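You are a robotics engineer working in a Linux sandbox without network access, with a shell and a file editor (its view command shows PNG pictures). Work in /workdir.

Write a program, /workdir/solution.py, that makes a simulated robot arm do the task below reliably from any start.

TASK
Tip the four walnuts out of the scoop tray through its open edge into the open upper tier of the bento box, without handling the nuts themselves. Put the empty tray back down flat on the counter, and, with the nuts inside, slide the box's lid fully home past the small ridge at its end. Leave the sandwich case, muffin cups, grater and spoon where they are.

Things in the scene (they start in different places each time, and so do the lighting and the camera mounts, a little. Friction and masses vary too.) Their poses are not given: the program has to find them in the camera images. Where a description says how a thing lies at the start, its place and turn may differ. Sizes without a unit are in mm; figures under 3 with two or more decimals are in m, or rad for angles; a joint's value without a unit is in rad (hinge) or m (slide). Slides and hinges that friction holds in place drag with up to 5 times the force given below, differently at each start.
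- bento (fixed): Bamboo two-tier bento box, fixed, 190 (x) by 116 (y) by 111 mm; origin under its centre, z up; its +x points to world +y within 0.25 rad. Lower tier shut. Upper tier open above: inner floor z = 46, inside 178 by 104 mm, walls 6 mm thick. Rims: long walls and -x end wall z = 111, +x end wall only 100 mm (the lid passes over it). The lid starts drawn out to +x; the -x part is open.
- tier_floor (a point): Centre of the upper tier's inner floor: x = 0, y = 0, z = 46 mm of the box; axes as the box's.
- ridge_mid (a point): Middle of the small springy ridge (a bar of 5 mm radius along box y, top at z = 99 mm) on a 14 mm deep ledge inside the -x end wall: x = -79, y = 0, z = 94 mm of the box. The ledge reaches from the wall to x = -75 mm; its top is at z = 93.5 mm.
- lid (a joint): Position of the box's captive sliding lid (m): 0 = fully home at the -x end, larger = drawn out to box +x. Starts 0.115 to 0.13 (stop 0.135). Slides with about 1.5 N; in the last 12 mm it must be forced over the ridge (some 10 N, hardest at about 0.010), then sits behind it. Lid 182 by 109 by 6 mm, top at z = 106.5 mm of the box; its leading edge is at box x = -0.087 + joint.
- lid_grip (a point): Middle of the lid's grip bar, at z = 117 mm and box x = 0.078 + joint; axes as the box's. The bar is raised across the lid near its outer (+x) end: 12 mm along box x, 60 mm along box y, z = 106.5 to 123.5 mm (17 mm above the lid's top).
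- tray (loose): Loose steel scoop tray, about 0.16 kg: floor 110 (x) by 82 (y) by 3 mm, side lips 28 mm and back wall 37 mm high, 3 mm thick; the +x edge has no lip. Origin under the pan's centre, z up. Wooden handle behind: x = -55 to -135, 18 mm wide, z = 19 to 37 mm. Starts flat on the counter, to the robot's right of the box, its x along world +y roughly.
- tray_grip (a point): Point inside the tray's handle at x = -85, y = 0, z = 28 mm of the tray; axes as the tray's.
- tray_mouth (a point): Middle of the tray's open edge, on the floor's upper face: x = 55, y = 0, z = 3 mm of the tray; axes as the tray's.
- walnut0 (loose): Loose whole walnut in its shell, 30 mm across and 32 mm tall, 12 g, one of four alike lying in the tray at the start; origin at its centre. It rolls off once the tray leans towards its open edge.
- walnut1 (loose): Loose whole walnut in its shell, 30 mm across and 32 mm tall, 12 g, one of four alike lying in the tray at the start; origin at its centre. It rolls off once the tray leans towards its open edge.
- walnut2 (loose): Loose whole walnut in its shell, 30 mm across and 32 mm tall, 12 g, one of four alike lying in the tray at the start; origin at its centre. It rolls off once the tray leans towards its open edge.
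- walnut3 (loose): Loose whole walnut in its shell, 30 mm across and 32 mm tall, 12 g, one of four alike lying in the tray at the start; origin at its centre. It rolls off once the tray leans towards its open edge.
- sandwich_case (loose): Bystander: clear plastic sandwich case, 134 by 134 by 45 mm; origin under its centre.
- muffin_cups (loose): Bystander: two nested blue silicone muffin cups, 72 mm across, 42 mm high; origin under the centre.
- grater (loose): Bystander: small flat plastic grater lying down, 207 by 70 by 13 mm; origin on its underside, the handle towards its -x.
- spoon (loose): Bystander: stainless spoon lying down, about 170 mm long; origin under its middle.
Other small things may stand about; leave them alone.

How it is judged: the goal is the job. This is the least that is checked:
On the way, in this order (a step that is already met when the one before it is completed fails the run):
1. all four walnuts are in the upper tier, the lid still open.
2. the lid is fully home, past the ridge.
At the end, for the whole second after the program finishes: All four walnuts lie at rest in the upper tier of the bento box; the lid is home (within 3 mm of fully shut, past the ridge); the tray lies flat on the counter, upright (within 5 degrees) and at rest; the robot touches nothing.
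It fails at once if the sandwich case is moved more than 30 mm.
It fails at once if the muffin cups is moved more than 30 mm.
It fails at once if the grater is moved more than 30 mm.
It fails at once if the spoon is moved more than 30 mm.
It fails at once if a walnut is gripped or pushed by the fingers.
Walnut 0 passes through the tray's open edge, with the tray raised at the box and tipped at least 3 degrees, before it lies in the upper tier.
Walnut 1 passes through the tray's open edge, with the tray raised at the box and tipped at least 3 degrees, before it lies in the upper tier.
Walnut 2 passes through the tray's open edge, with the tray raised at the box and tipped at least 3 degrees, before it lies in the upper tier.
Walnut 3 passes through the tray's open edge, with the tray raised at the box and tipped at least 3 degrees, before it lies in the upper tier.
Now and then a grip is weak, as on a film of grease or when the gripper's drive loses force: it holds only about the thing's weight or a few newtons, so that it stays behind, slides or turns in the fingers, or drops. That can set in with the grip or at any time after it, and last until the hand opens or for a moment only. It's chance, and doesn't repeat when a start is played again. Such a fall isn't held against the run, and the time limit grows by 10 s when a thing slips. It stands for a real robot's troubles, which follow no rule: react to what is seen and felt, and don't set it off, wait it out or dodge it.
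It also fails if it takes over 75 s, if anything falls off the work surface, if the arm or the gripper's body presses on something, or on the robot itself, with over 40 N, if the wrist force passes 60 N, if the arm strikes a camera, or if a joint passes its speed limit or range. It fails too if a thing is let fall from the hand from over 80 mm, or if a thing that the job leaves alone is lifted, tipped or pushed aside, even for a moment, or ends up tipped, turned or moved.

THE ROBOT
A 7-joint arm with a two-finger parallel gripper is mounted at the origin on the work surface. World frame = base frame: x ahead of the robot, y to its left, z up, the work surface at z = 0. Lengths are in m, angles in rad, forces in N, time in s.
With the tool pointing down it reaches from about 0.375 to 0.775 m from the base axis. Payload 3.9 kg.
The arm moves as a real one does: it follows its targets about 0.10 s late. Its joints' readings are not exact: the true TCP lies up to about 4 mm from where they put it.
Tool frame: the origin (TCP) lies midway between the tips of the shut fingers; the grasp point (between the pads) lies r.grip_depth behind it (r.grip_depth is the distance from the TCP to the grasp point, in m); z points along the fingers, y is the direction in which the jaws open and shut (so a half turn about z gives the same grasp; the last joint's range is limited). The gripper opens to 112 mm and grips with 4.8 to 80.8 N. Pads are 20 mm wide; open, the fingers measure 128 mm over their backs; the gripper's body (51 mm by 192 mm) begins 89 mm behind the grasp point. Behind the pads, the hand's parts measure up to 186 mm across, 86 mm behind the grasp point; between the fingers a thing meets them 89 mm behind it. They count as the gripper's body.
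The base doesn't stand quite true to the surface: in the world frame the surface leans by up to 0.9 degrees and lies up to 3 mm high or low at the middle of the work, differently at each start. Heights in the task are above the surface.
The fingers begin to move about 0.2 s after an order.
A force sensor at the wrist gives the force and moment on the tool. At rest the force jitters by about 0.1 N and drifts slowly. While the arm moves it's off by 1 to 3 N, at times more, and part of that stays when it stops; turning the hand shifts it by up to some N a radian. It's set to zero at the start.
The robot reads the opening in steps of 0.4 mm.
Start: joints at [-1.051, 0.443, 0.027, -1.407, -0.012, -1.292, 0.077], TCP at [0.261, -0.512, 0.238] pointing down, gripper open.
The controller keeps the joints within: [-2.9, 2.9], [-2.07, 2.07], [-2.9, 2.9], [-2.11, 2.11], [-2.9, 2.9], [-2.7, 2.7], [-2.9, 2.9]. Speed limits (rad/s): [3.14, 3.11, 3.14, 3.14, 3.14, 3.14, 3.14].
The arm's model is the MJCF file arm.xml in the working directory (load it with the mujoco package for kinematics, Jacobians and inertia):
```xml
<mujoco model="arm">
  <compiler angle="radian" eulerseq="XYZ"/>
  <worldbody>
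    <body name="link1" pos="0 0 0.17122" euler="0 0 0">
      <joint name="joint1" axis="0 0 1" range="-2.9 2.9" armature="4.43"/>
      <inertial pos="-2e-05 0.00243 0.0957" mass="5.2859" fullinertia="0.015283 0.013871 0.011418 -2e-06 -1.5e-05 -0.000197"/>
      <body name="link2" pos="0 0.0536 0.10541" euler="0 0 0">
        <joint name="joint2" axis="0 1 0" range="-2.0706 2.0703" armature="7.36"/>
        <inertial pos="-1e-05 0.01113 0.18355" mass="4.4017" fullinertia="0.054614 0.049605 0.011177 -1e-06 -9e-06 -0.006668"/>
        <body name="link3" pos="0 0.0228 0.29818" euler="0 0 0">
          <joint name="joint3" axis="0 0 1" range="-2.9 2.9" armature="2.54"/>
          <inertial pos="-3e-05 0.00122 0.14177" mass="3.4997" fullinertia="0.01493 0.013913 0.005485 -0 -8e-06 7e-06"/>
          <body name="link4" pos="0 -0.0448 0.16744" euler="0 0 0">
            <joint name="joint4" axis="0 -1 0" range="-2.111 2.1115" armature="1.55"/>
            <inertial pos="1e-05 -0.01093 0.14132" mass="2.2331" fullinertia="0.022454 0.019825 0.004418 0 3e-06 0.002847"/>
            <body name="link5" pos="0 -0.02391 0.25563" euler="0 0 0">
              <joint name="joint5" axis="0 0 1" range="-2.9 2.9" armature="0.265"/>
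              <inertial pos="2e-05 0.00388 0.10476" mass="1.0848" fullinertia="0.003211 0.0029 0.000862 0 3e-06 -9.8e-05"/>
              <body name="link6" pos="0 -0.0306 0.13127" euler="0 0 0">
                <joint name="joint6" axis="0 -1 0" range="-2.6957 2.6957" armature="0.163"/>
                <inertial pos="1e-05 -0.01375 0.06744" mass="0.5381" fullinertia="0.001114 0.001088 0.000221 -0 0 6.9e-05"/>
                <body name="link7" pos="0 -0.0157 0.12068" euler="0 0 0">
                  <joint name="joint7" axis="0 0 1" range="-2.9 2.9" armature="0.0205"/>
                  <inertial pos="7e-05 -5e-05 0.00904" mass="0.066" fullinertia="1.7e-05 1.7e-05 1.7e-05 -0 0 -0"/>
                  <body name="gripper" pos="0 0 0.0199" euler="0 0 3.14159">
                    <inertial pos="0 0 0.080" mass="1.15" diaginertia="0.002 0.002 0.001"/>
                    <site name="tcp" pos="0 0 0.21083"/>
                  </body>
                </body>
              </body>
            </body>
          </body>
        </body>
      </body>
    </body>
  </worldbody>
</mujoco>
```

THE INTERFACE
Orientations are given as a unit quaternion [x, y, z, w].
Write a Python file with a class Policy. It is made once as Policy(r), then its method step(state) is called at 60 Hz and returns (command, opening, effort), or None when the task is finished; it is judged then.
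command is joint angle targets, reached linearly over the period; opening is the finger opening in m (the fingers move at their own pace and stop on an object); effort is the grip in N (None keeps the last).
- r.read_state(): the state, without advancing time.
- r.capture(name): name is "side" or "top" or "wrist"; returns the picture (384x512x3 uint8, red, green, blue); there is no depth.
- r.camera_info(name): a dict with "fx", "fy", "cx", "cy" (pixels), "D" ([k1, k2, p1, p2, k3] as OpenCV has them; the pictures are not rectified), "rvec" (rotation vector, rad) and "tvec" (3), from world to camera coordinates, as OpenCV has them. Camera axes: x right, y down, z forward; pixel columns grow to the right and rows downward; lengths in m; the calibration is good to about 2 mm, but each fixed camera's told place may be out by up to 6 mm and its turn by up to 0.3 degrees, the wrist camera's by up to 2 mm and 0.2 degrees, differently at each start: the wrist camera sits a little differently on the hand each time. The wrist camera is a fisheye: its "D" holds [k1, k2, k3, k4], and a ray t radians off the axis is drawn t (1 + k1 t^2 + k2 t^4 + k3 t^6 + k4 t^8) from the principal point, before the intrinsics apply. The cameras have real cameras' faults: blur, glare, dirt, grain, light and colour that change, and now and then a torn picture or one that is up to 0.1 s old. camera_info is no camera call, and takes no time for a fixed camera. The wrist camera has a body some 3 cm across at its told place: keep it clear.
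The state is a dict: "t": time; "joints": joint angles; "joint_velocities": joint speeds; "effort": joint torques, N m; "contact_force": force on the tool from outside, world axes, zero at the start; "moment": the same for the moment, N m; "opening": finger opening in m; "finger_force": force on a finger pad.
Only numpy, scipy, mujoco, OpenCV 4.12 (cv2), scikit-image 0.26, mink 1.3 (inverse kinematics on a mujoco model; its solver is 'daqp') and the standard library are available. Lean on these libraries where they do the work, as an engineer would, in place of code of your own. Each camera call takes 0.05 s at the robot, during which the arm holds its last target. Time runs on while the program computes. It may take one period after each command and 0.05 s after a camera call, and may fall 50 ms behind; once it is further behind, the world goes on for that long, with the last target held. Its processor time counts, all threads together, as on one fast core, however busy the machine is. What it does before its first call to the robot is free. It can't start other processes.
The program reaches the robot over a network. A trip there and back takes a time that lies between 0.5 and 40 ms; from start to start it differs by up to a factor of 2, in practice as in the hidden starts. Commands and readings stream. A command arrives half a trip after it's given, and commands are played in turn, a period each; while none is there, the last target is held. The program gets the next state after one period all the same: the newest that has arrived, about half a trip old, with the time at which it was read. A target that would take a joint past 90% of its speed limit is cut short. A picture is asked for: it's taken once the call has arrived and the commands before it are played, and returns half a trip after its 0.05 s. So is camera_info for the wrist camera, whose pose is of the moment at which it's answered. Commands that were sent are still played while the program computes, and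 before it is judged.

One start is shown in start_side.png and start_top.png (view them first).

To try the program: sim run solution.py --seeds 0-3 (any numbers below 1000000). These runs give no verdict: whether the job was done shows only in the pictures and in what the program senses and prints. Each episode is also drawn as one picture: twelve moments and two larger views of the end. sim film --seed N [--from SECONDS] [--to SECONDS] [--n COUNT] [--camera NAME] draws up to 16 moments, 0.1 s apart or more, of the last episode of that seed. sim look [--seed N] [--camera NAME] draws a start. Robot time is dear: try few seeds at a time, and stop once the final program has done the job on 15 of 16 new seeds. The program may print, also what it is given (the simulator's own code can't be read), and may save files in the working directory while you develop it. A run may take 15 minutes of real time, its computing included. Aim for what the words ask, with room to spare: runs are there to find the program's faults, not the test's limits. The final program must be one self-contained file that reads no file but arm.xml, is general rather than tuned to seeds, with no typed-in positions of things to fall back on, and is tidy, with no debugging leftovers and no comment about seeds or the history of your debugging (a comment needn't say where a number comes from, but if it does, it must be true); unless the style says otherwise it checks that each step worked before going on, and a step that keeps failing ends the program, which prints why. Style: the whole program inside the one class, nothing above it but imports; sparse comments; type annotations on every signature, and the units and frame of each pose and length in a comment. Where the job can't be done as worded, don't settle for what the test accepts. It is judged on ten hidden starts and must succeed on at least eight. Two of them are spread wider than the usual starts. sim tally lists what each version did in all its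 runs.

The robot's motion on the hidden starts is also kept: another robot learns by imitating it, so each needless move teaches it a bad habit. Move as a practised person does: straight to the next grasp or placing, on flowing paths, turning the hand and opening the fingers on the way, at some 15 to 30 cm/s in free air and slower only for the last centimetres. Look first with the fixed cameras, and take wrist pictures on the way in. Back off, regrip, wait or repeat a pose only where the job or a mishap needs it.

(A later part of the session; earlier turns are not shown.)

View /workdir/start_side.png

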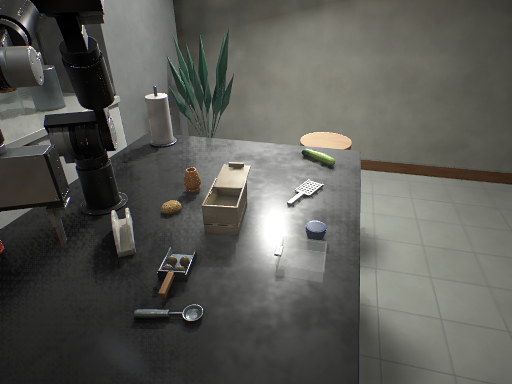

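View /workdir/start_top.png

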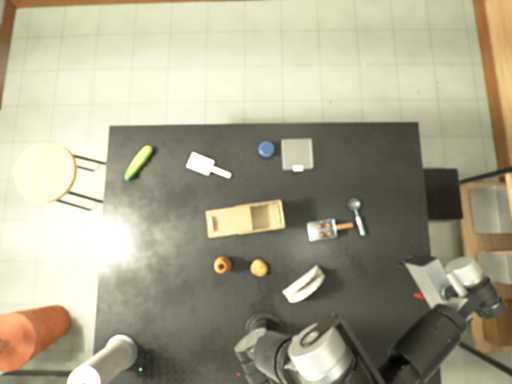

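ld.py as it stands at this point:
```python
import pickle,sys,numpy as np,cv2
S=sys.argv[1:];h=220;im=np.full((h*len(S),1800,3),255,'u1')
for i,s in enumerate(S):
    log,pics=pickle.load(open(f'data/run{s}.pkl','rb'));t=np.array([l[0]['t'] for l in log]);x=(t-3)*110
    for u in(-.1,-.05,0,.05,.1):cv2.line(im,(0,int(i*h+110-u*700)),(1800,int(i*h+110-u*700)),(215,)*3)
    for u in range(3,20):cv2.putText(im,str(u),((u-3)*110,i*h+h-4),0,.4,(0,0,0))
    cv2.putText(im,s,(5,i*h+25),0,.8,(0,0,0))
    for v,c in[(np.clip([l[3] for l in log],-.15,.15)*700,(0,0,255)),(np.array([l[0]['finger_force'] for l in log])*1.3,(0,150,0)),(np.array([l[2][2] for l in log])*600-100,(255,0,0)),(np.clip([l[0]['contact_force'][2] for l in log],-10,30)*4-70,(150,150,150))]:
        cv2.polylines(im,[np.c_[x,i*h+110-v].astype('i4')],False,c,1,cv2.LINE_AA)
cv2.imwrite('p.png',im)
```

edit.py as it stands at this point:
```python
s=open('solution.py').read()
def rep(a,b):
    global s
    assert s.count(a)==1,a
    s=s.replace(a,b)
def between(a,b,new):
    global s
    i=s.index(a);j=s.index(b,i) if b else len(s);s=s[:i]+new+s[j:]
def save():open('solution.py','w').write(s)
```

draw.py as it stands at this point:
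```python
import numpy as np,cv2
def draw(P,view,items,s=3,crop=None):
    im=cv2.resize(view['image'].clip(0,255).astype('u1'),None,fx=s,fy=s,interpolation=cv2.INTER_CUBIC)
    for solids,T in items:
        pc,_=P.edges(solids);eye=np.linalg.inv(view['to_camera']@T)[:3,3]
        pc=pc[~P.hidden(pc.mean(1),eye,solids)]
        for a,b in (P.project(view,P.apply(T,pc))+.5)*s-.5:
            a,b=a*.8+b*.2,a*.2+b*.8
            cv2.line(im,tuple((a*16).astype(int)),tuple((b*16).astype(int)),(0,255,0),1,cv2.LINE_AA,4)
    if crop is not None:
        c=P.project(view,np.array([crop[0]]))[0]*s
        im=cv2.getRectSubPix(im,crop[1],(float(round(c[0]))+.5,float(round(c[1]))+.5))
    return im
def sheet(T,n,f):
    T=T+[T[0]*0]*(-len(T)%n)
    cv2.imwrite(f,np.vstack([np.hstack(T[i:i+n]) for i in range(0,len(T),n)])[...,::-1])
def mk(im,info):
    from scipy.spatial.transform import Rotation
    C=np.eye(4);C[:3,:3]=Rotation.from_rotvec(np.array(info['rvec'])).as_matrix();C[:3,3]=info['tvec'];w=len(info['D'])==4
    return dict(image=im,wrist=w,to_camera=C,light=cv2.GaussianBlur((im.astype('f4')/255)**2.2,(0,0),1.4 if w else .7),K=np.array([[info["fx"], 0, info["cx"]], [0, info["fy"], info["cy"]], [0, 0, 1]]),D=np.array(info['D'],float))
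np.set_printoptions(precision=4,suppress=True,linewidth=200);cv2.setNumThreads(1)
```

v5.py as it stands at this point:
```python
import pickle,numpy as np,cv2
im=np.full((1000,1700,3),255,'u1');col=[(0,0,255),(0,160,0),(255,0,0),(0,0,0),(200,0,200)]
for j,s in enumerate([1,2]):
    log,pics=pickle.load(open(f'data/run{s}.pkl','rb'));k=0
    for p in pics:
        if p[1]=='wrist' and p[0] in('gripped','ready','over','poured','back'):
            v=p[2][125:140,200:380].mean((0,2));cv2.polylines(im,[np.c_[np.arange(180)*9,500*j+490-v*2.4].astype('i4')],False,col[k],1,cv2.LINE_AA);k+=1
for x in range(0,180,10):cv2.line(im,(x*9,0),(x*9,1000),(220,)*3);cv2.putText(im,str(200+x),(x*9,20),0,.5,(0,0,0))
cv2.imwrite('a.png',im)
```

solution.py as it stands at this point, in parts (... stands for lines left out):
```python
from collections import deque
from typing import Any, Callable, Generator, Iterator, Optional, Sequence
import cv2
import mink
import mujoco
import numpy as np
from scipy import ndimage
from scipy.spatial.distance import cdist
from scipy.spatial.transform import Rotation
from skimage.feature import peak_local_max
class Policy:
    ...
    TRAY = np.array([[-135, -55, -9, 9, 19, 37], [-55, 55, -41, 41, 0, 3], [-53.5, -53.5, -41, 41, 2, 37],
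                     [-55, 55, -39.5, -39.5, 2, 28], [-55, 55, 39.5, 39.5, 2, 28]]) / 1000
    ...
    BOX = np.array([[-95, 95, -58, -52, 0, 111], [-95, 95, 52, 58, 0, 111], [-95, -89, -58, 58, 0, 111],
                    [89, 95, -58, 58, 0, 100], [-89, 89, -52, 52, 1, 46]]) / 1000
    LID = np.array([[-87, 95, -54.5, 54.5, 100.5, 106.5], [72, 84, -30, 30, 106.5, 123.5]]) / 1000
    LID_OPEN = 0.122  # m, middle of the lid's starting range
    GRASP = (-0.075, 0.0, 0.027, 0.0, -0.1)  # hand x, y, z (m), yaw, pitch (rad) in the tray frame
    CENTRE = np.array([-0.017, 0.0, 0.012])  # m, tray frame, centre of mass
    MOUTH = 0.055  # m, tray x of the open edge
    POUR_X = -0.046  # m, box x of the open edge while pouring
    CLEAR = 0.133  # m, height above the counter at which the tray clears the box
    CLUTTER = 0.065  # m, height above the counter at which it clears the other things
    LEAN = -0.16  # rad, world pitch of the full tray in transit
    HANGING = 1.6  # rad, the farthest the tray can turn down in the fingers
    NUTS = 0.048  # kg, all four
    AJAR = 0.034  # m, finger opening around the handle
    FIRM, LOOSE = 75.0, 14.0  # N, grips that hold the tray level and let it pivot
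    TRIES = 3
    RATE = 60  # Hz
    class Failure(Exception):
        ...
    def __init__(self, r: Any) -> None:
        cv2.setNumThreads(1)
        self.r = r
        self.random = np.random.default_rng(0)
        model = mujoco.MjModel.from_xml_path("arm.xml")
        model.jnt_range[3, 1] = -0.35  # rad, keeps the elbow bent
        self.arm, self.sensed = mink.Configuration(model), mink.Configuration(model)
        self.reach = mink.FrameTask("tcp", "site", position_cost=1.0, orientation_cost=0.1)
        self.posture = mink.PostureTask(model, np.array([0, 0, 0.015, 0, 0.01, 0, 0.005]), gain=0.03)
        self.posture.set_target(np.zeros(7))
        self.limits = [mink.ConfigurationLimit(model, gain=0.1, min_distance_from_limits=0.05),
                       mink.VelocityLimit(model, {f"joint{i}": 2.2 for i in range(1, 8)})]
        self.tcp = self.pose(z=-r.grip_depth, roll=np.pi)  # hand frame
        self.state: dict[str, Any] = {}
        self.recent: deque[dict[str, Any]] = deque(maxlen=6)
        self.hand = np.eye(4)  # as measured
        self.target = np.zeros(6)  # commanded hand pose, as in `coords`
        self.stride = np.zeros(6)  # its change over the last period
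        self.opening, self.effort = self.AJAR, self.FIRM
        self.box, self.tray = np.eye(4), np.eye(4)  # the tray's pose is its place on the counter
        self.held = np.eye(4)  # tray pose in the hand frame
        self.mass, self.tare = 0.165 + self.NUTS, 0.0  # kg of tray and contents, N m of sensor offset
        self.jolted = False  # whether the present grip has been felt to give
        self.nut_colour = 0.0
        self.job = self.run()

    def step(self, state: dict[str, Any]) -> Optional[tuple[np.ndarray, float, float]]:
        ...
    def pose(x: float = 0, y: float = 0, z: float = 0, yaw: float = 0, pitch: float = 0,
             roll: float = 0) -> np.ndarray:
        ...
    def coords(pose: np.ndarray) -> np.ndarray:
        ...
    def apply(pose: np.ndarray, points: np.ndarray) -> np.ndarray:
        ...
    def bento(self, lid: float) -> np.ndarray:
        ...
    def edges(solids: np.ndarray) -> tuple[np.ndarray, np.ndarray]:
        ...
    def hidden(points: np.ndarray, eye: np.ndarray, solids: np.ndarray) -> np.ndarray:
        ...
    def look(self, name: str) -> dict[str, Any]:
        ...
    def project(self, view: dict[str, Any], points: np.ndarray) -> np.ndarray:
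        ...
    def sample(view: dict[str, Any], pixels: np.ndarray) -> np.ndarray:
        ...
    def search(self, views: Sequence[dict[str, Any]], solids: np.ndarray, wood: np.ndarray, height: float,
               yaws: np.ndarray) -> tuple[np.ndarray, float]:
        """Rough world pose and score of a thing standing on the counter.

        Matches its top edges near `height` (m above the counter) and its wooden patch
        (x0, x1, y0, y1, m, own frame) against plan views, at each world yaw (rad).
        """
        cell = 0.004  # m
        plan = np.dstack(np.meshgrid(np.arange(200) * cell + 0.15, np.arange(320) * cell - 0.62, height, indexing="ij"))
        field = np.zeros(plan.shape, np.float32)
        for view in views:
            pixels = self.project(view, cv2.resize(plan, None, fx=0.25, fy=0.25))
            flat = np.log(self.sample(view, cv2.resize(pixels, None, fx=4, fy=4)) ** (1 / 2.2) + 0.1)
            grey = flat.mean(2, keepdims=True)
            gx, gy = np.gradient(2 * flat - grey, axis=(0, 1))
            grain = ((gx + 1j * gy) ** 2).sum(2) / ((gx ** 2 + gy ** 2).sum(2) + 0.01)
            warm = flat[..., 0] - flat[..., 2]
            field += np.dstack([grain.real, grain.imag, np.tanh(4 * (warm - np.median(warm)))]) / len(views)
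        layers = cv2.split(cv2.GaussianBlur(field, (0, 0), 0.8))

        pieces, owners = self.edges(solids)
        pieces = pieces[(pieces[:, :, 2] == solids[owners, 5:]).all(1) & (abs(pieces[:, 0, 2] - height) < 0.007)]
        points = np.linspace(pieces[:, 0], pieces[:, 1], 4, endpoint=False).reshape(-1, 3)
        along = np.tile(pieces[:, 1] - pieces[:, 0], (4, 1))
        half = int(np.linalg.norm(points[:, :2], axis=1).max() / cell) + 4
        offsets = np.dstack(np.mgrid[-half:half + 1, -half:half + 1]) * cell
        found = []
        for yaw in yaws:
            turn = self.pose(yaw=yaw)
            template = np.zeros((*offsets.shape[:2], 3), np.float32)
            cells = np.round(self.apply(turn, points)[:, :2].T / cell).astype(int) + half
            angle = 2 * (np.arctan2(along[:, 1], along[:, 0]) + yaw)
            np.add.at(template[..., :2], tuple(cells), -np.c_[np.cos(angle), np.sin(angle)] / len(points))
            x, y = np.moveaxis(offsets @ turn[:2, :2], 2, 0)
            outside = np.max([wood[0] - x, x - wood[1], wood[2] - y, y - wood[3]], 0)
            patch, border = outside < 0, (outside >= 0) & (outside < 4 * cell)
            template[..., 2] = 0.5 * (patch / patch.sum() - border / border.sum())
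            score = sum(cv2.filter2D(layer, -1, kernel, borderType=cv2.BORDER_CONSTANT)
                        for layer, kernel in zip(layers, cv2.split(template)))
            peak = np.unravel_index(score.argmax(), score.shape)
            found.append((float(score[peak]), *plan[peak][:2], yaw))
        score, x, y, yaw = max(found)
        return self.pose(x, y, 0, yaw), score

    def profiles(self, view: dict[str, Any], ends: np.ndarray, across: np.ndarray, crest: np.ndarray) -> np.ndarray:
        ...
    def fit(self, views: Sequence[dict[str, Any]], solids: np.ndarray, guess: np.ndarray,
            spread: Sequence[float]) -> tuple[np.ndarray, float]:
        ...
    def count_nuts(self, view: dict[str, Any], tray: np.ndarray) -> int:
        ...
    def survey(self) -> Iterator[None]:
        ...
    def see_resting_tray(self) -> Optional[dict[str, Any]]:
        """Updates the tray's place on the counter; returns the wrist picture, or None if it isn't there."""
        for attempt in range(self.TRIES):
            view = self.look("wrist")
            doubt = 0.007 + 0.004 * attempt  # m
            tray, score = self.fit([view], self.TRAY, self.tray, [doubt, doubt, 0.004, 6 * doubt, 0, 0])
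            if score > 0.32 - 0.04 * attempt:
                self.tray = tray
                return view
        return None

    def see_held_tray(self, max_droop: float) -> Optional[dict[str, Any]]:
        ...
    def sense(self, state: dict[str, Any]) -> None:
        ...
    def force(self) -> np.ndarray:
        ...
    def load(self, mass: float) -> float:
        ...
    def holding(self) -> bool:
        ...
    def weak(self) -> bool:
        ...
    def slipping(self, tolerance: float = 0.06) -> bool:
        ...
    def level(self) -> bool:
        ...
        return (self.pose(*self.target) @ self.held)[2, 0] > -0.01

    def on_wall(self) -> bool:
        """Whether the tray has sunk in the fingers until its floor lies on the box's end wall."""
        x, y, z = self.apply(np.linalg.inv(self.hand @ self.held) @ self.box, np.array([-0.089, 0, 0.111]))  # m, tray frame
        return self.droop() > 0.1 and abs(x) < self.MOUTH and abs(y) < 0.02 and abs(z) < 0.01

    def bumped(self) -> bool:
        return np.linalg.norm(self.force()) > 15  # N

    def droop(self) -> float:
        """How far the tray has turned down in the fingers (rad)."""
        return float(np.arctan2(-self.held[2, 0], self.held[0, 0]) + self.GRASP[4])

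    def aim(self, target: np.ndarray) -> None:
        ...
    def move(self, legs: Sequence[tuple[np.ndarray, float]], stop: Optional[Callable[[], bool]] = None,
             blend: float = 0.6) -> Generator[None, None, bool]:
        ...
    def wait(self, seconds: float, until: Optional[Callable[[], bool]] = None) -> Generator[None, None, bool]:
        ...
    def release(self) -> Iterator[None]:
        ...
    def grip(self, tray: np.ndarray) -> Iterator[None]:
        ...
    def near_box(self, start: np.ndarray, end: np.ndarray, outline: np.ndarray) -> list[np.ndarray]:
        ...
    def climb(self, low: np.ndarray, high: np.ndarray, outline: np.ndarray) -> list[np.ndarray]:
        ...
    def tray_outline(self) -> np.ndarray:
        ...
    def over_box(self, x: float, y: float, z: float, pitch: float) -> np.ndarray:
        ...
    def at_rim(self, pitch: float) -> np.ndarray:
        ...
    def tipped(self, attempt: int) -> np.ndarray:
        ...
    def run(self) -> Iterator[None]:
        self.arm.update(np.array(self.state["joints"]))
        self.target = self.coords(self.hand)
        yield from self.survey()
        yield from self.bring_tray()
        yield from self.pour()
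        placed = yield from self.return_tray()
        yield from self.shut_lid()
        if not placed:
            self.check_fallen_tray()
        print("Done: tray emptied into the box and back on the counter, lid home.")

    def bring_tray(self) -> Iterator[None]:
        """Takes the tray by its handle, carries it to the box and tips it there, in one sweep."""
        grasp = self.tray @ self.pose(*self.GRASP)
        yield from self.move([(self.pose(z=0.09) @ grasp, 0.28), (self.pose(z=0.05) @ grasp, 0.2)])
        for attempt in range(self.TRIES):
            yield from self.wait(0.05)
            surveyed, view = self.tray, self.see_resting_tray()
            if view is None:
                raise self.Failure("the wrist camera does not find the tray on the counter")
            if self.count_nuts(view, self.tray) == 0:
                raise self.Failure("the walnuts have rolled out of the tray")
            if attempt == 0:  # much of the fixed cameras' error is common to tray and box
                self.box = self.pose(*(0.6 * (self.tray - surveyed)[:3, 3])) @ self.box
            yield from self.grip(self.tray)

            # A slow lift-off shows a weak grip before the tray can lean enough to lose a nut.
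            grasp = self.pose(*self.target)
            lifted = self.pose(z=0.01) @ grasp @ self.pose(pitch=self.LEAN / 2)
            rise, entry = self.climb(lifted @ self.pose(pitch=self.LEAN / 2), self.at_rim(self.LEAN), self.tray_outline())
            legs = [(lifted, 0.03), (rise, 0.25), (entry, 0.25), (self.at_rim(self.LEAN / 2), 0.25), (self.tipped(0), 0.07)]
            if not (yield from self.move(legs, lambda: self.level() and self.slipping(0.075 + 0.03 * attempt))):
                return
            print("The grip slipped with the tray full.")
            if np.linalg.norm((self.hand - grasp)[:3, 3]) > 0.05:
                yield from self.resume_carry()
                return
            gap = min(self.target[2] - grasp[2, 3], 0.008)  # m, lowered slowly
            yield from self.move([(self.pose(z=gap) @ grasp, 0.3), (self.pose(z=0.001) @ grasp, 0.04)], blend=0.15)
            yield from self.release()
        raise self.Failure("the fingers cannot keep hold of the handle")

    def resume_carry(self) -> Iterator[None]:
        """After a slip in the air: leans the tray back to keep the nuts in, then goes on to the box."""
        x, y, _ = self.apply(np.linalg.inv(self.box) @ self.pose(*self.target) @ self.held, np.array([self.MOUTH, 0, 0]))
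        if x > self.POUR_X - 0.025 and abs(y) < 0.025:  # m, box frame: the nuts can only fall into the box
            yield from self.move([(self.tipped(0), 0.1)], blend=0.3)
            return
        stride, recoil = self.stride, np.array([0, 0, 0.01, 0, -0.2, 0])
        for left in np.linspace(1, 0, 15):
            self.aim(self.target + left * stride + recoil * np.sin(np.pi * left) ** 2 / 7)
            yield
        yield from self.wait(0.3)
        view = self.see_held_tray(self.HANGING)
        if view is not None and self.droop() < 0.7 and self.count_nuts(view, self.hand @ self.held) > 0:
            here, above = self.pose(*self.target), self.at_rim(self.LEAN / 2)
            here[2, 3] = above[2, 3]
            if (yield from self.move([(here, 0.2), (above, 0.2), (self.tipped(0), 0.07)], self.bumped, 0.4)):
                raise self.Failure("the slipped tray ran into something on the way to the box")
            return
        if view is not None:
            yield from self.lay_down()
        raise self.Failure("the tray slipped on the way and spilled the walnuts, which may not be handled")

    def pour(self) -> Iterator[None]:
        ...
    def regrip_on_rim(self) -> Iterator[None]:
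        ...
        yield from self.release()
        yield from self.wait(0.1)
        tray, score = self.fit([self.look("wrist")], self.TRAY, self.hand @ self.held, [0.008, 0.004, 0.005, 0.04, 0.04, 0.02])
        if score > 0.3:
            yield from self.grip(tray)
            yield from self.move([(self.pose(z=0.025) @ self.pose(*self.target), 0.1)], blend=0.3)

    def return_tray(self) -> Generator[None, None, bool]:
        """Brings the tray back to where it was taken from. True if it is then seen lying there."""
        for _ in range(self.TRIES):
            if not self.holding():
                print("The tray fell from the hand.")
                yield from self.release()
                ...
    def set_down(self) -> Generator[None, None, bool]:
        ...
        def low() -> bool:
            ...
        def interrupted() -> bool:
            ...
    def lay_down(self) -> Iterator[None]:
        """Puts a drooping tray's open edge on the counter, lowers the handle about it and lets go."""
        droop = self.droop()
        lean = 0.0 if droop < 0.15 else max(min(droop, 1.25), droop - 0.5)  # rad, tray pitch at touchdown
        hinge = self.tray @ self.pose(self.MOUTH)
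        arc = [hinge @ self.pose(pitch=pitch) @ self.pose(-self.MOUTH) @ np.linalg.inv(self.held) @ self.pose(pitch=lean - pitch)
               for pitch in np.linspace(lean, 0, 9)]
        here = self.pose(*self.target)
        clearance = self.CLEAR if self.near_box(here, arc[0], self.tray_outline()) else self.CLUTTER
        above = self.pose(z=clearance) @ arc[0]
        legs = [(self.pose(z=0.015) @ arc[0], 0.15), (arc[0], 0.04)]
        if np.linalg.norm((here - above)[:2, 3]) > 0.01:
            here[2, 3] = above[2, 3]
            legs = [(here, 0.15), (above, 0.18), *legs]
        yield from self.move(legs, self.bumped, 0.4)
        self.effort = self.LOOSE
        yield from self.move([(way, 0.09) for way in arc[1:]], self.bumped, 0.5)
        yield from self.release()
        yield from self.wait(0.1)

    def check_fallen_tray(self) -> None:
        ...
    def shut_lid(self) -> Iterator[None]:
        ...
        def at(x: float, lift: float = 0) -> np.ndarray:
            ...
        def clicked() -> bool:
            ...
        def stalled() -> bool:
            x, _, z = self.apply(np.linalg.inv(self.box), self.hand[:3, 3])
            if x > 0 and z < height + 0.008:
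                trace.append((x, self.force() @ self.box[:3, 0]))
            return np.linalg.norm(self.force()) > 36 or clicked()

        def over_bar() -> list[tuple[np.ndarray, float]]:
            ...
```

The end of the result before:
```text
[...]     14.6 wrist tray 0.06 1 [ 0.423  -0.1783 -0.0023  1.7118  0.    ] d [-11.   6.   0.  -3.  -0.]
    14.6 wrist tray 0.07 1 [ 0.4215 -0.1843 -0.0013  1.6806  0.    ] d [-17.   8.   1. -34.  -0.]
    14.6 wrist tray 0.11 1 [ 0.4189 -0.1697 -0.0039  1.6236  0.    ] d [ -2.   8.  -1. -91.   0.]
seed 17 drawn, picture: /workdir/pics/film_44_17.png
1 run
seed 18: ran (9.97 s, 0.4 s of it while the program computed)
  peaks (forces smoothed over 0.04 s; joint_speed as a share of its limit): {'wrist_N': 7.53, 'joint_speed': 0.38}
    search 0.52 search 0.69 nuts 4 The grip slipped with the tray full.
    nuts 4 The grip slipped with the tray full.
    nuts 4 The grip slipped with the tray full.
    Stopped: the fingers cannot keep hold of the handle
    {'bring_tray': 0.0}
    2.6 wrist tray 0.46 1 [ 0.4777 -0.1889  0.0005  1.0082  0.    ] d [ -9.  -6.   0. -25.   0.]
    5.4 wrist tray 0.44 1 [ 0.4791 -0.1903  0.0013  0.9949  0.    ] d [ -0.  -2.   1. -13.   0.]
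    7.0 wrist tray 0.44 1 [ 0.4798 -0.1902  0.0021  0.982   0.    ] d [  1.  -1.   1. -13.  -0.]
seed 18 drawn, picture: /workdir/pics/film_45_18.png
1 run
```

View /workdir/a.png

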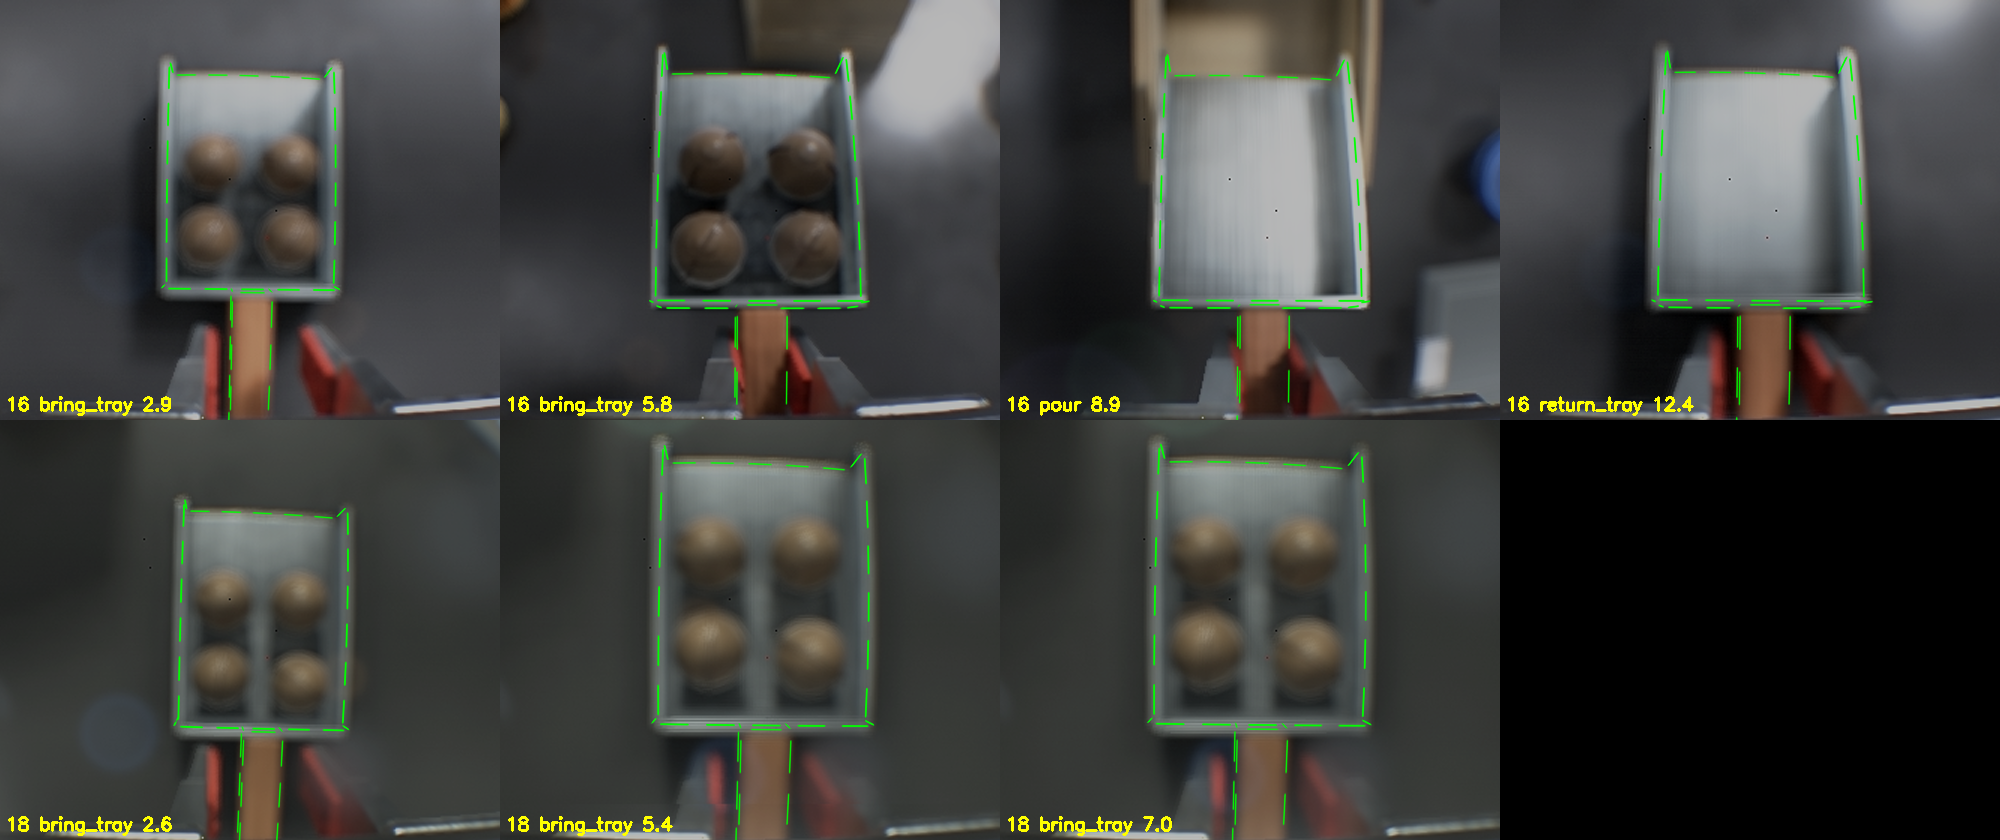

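```bash
cd /workdir; python ld.py 17 18;python - <<'E'
import pickle,numpy as np
np.set_printoptions(precision=3,suppress=True)
log,p=pickle.load(open('data/run18.pkl','rb'))
for l in log[::4]:
    if 4.2<l[0]['t']:print('%.2f ff %.0f op %.1f z %.1f cz %.1f p %.3f load %.3f'%(l[0]['t'],l[0]['finger_force'],l[0]['opening']*1e3,l[2][2]*1e3,l[1][2]*1e3,l[2][4],l[3]),l[0]['contact_force'])
E
sim film --seed 17 --from 9.2 --to 14.6 --n 16 --camera side
```

View /workdir/p.png

View /workdir/pics/part_2_17.png

```text
4.27 ff 75 op 17.6 z 26.9 cz 29.6 p -0.103 load -0.103 [-0.118 -1.386  3.44 ]
4.33 ff 75 op 17.6 z 26.9 cz 31.0 p -0.108 load -0.080 [ 0.898 -0.073  0.168]
4.40 ff 75 op 17.6 z 27.2 cz 33.4 p -0.115 load -0.073 [-0.228 -0.622 -1.747]
4.47 ff 75 op 17.6 z 27.9 cz 37.5 p -0.126 load -0.039 [-0.324 -0.394 -2.764]
4.53 ff 75 op 17.6 z 30.4 cz 43.7 p -0.139 load -0.037 [ 0.241 -0.554 -2.182]
4.60 ff 75 op 17.6 z 35.3 cz 52.1 p -0.154 load -0.041 [ 0.522  0.34  -1.383]
4.67 ff 5 op 18.0 z 42.1 cz 52.3 p -0.170 load -0.090 [ 0.012  0.099 -1.617]
4.73 ff 5 op 18.0 z 48.4 cz 41.9 p -0.181 load -0.096 [ 0.026 -1.524 -1.271]
4.80 ff 5 op 18.0 z 48.8 cz 33.8 p -0.173 load -0.121 [-2.873  0.058  0.016]
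4.87 ff 5 op 18.0 z 44.9 cz 31.0 p -0.141 load -0.228 [ 0.745 -1.465  0.556]
4.93 ff 5 op 18.0 z 39.6 cz 29.0 p -0.118 load -0.205 [ 0.671  0.109 -0.907]
5.00 ff 2 op 18.0 z 35.6 cz 28.5 p -0.108 load -0.172 [ 0.528  0.432 -0.988]
5.07 ff 2 op 18.0 z 32.8 cz 28.5 p -0.105 load -0.156 [-0.054 -0.04  -1.384]
5.13 ff 2 op 18.0 z 31.2 cz 28.5 p -0.103 load -0.185 [ 0.013 -0.348 -0.721]
5.20 ff 2 op 18.0 z 30.3 cz 28.5 p -0.102 load -0.200 [ 0.487 -0.595 -0.847]
5.27 ff 0 op 19.9 z 29.9 cz 28.5 p -0.101 load -0.190 [ 0.198 -0.45  -0.159]
5.33 ff 0 op 26.6 z 29.5 cz 28.5 p -0.100 load 0.000 [ 0.21  -0.435 -0.005]
5.40 ff 0 op 32.2 z 29.2 cz 28.5 p -0.100 load 0.001 [ 0.189 -0.209  0.084]
5.54 ff 0 op 33.8 z 28.8 cz 28.5 p -0.099 load -0.001 [ 0.204 -0.389  0.004]
5.61 ff 0 op 34.1 z 28.7 cz 28.4 p -0.098 load -0.002 [ 0.37  -0.372 -0.131]
5.67 ff 0 op 34.1 z 28.5 cz 28.4 p -0.098 load -0.001 [ 0.618 -0.682  0.046]
5.74 ff 0 op 34.1 z 28.2 cz 28.3 p -0.098 load -0.004 [ 0.328 -0.583 -0.276]
5.81 ff 0 op 34.1 z 27.9 cz 28.3 p -0.098 load -0.006 [ 0.283 -0.229 -0.017]
5.88 ff 0 op 34.1 z 27.7 cz 28.3 p -0.099 load 0.005 [-0.015 -0.11  -0.092]
5.94 ff 0 op 34.1 z 27.5 cz 28.3 p -0.099 load -0.004 [ 0.209 -0.355  0.196]
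6.01 ff 0 op 34.1 z 27.4 cz 28.3 p -0.099 load -0.007 [ 0.204 -0.205  0.064]
6.08 ff 0 op 34.1 z 27.3 cz 28.3 p -0.099 load 0.004 [ 0.043 -0.373 -0.323]
6.14 ff 0 op 31.9 z 27.6 cz 28.3 p -0.099 load -0.002 [ 0.122 -0.347 -0.034]
6.21 ff 0 op 25.5 z 27.8 cz 28.3 p -0.099 load -0.166 [ 0.4   -0.055 -0.41 ]
6.28 ff 52 op 17.6 z 28.0 cz 28.3 p -0.099 load -0.177 [-0.818  0.306  3.292]
6.34 ff 75 op 17.6 z 28.1 cz 28.3 p -0.100 load -0.156 [ 0.118 -0.369 -1.01 ]
6.41 ff 75 op 17.6 z 28.2 cz 28.4 p -0.100 load -0.110 [ 0.122 -0.427 -1.354]
6.47 ff 42 op 17.6 z 28.3 cz 28.7 p -0.100 load -0.101 [-0.109 -0.399  0.33 ]
6.54 ff 22 op 18.0 z 28.4 cz 28.9 p -0.101 load -0.109 [ 0.15  -0.424 -1.011]
6.61 ff 21 op 18.0 z 28.5 cz 29.2 p -0.102 load -0.110 [ 0.606  0.128 -1.072]
6.67 ff 21 op 18.0 z 28.6 cz 29.3 p -0.102 load -0.132 [ 0.249 -0.385 -0.478]
6.74 ff 21 op 18.0 z 28.6 cz 29.3 p -0.101 load -0.160 [ 0.442 -0.169 -1.181]
6.81 ff 21 op 18.0 z 28.7 cz 29.3 p -0.100 load -0.166 [ 0.312 -0.17  -0.884]
6.88 ff 0 op 18.8 z 28.8 cz 29.3 p -0.100 load -0.150 [ 0.421 -0.379 -0.192]
6.94 ff 0 op 24.8 z 28.9 cz 29.3 p -0.100 load -0.166 [ 0.258 -0.318 -0.065]
7.01 ff 0 op 31.1 z 28.9 cz 29.3 p -0.100 load -0.003 [ 0.141 -0.382 -0.102]
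7.15 ff 0 op 33.8 z 29.0 cz 29.2 p -0.100 load -0.000 [-0.227 -0.022  0.014]
7.22 ff 0 op 34.1 z 28.9 cz 29.2 p -0.100 load 0.003 [ 0.1   -0.219  0.148]
7.28 ff 0 op 34.1 z 29.0 cz 29.2 p -0.100 load 0.003 [ 0.033 -0.271  0.135]
7.35 ff 0 op 34.1 z 28.9 cz 29.2 p -0.100 load -0.001 [ 0.415 -0.461 -0.258]
7.42 ff 0 op 34.1 z 28.9 cz 29.1 p -0.100 load 0.009 [ 0.371 -0.339  0.075]
7.48 ff 0 op 34.1 z 28.8 cz 29.1 p -0.100 load 0.002 [ 0.424 -0.202 -0.081]
7.55 ff 0 op 34.1 z 28.8 cz 29.1 p -0.100 load -0.000 [ 0.213 -0.716  0.013]
7.62 ff 0 op 34.1 z 28.8 cz 29.1 p -0.100 load -0.008 [ 0.547 -0.19  -0.076]
7.68 ff 0 op 34.1 z 28.8 cz 29.1 p -0.100 load -0.004 [ 0.318 -0.276  0.09 ]
7.75 ff 0 op 33.0 z 28.7 cz 29.1 p -0.100 load 0.003 [ 0.513 -0.225  0.039]
7.82 ff 0 op 27.4 z 28.7 cz 29.1 p -0.099 load -0.000 [-0.067 -0.219 -0.197]
7.88 ff 0 op 19.5 z 28.9 cz 29.1 p -0.100 load -0.163 [ 0.619 -0.436 -0.01 ]
7.95 ff 75 op 17.6 z 29.0 cz 29.1 p -0.100 load -0.176 [ 0.077 -0.65  -0.247]
8.02 ff 75 op 17.6 z 29.0 cz 29.2 p -0.100 load -0.152 [ 0.494 -0.451 -0.737]
8.08 ff 75 op 17.6 z 29.0 cz 29.6 p -0.100 load -0.139 [ 0.464 -0.425 -0.95 ]
8.15 ff 75 op 17.6 z 29.1 cz 30.1 p -0.101 load -0.097 [ 0.11  -0.34  -1.194]
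8.22 ff 14 op 18.0 z 29.2 cz 30.1 p -0.103 load -0.078 [ 0.18  -0.914 -0.501]
8.28 ff 11 op 18.0 z 29.2 cz 30.1 p -0.105 load -0.107 [ 0.216 -0.077 -0.728]
8.35 ff 11 op 18.0 z 29.3 cz 30.1 p -0.105 load -0.133 [ 0.613  0.289 -0.852]
8.42 ff 11 op 18.0 z 29.4 cz 30.1 p -0.104 load -0.170 [ 0.298 -0.392 -1.102]
8.48 ff 11 op 18.0 z 29.4 cz 30.1 p -0.103 load -0.185 [ 0.404 -0.569 -1.381]
8.55 ff 0 op 18.0 z 29.4 cz 30.1 p -0.102 load -0.186 [ 0.287 -0.212 -0.04 ]
8.62 ff 0 op 22.9 z 29.5 cz 30.1 p -0.102 load -0.168 [ 0.367 -0.253  0.077]
picture: /workdir/pics/part_2_17.png
```

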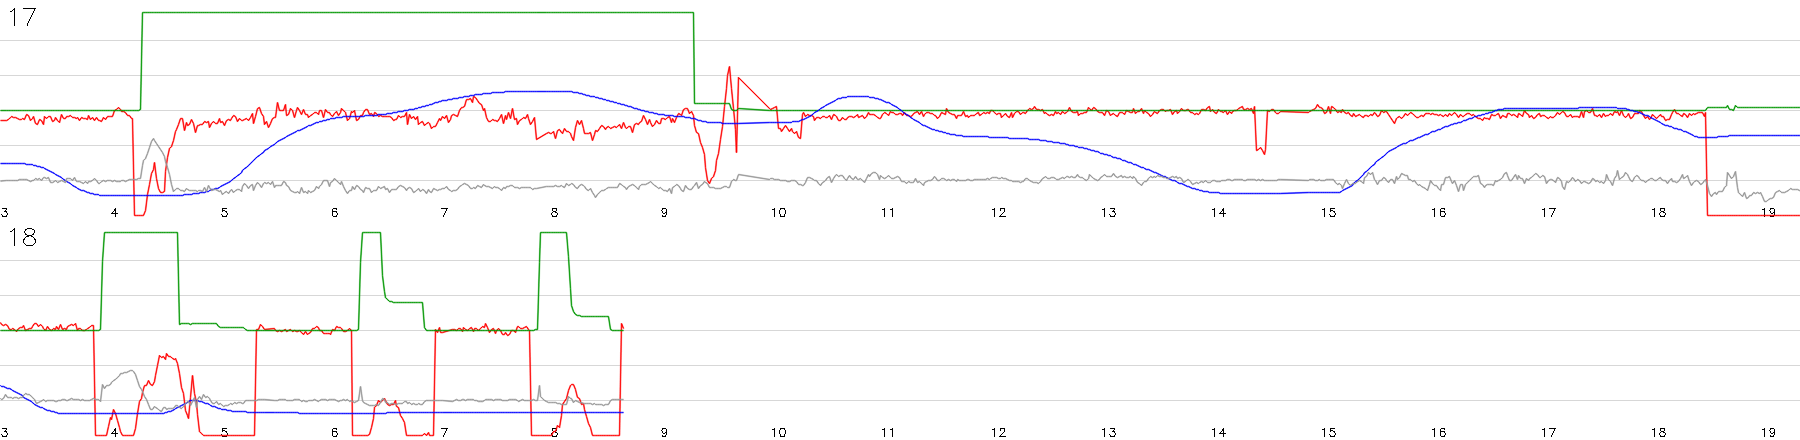

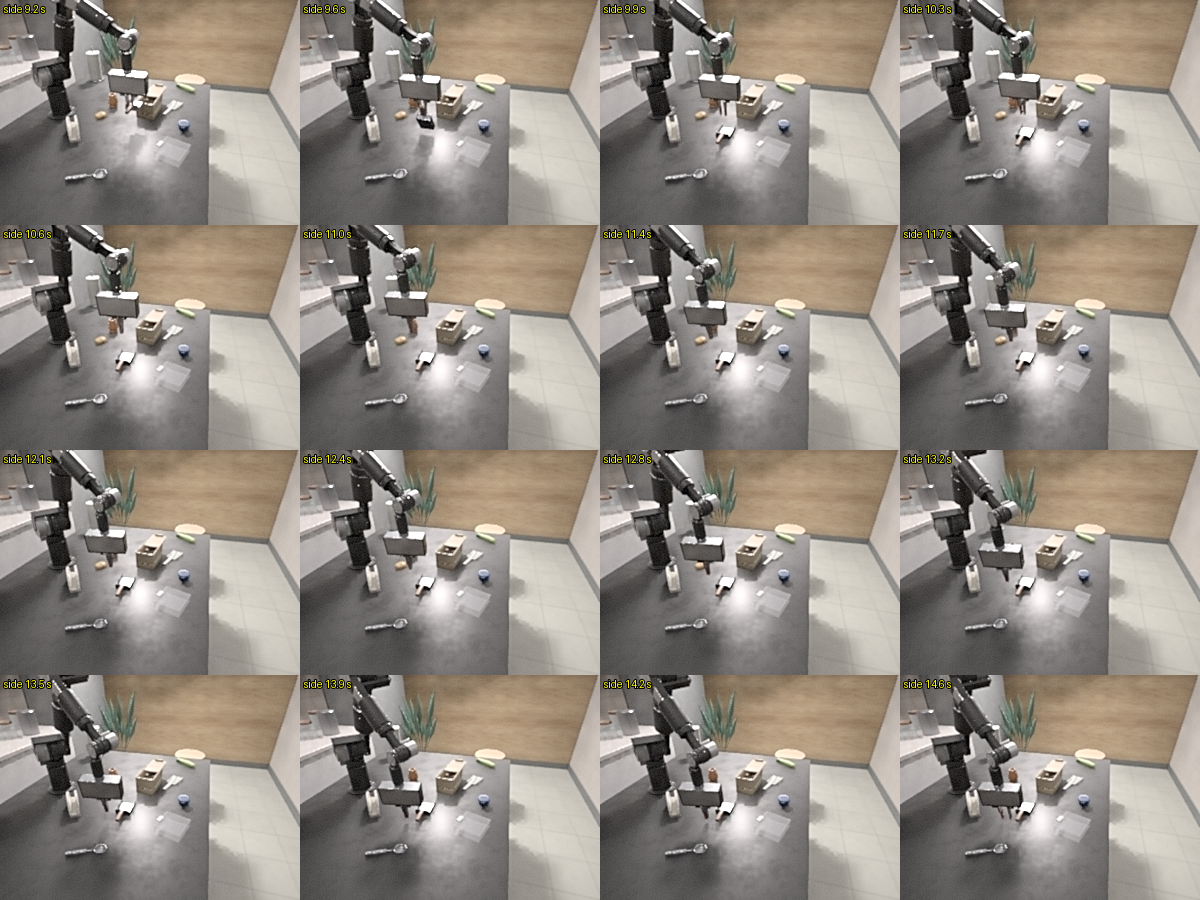

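```bash
cd /workdir; python - <<'E'
from edit import *
rep("""0.2)])
        for attempt in range(self.TRIES):""","""0.2)])
        for attempt in range(2 * self.TRIES):""")
rep("0.075 + 0.03 * attempt","0.075 + 0.01 * attempt")
rep("""        yield from self.move(legs, self.bumped, 0.4)
        self.effort = self.LOOSE
        yield from self.move([(way, 0.09) for way in arc[1:]], self.bumped, 0.5)
""","""        yield from self.move(legs, lambda: self.bumped() or not self.holding(), 0.4)
        self.effort = self.LOOSE
        yield from self.wait(0.4, lambda: not self.bumped())
        yield from self.move([(way, 0.09) for way in arc[1:]], lambda: self.bumped(25) or not self.holding(), 0.5)
""")
rep("""    def bumped(self) -> bool:
        return np.linalg.norm(self.force()) > 15  # N""",'''    def bumped(self, limit: float = 15) -> bool:
        """Whether the force on the tool exceeds `limit` (N)."""
        return np.linalg.norm(self.force()) > limit''')
rep("np.linalg.norm(self.force()) > 36","self.bumped(36)")
rep("""            if self.count_nuts(view, self.tray) == 0:
""","""            self.carried = self.count_nuts(view, self.tray)
            if self.carried == 0:
""")
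rep("""        if view is not None and self.droop() < 0.7 and self.count_nuts(view, self.hand @ self.held) > 0:
""","""        self.carried = self.count_nuts(view, self.hand @ self.held) if view is not None and self.droop() < 0.7 else 0
        if self.carried > 0:
""")
rep("        self.nut_colour = 0.0\n","        self.nut_colour = 0.0\n        self.carried = 0  # nuts last seen in the tray before it was tipped\n")
rep("""        print("Done: tray emptied into the box and back on the counter, lid home.")""","""        if self.carried < 4:
            raise self.Failure(f"the lid is home, but only {self.carried} walnuts were seen in the tray before pouring")
        print("Done: four walnuts poured, tray flat on the counter, lid home.")""")
save()
E
cat > chk.py <<'E'
import pickle,sys,numpy as np,types
from draw import *
import solution
src=open('solution.py').read().replace("            peak = np.unravel_index","            self.maps.append(score)\n            peak = np.unravel_index");ns={};exec(src,ns)
P=ns['Policy'](types.SimpleNamespace(grip_depth=.0115))
for s in sys.argv[1:]:
    log,pics=pickle.load(open(f'data/run{s}.pkl','rb'));V=[mk(*p[2:4]) for p in pics[:2]];print(s,end=' ')
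    for a in[(P.bento(.122),np.array([-.095,.217,-.058,.058]),.108,np.pi/2+np.linspace(-.35,.35,11)),(P.TRAY,P.TRAY[0],.033,np.linspace(-np.pi,np.pi,54))]:
        P.maps=[];P.search(V,*a);M=np.max(P.maps,0);b=M.max();i,j=np.unravel_index(M.argmax(),M.shape);M[max(i-6,0):i+7,j-6:j+7]=0;print('%.2f/%.2f'%(b,M.max()),end=' ')
    L=[l for l in log if l[4]=='shut_lid']
    if not L:print();continue
    b0,t0=pics[1][6][0][1],pics[1][6][1][1];t1=pics[2][6][0][1];bw=P.pose(*(.6*(t1-t0)[:3,3]))@b0
    X=np.array([(l[2][:3]-bw[:3,3])@bw[:3,:3] for l in L])*1e3;k=np.where(np.array([l[3] for l in L])<-.25)[0]
    print('first x %.0f z %.1f  stop x %.0f z %.1f travel %.0f gaps %d'%(X[k[0],0],X[k[0],2],X[k,0].min(),X[k[X[k,0].argmin()],2],X[k[0],0]-X[k,0].min(),(np.diff(k)>1).sum()),'touch %.0f'%max(l[0]['contact_force'][2] for l in log if l[4]=='return_tray'))
E
python chk.py 0 3 4 5 6 7 8 9 10 11 12 13 14 15 16 17 18
```

```text
0 0.60/0.46 0.69/0.43 first x 227 z 122.5  stop x 89 z 126.2 travel 138 gaps 0 touch 6
3 0.73/0.55 0.76/0.43 first x 212 z 123.0  stop x 96 z 125.2 travel 116 gaps 0 touch 9
4 0.70/0.60 0.70/0.44 first x 223 z 120.7  stop x 91 z 125.3 travel 132 gaps 0 touch 25
5 0.61/0.46 0.68/0.45 first x 209 z 126.2  stop x 94 z 127.2 travel 115 gaps 0 touch 39
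6 0.79/0.65 0.60/0.47 first x 221 z 119.6  stop x 83 z 123.8 travel 137 gaps 0 touch 7
7 0.60/0.48 0.71/0.42 first x 223 z 121.8  stop x 94 z 126.2 travel 129 gaps 0 touch 12
8 0.68/0.55 0.72/0.46 first x 217 z 120.3  stop x 89 z 122.0 travel 127 gaps 0 touch 26
9 0.63/0.48 0.68/0.42 first x 212 z 120.2  stop x 88 z 122.0 travel 125 gaps 0 touch 3
10 0.57/0.49 0.62/0.44 first x 221 z 120.4  stop x 88 z 124.5 travel 132 gaps 0 touch 20
11 0.57/0.45 0.70/0.45 first x 214 z 120.4  stop x 97 z 121.8 travel 117 gaps 0 touch 26
12 0.73/0.60 0.74/0.47 first x 213 z 119.7  stop x 93 z 121.5 travel 120 gaps 0 touch 25
13 0.63/0.51 0.73/0.55 first x 218 z 118.8  stop x 92 z 123.9 travel 126 gaps 1 touch 4
14 0.64/0.53 0.76/0.53 first x 211 z 122.1  stop x 89 z 126.6 travel 123 gaps 0 touch 13
15 0.65/0.54 0.75/0.51 first x 220 z 120.9  stop x 87 z 126.4 travel 133 gaps 0 touch 5
16 0.78/0.64 0.72/0.43 first x 214 z 122.4  stop x 91 z 126.8 travel 123 gaps 0 touch 2
17 0.69/0.53 0.72/0.42 first x 219 z 121.8  stop x 91 z 126.7 travel 128 gaps 0 touch 2
18 0.52/0.44 0.69/0.43
```

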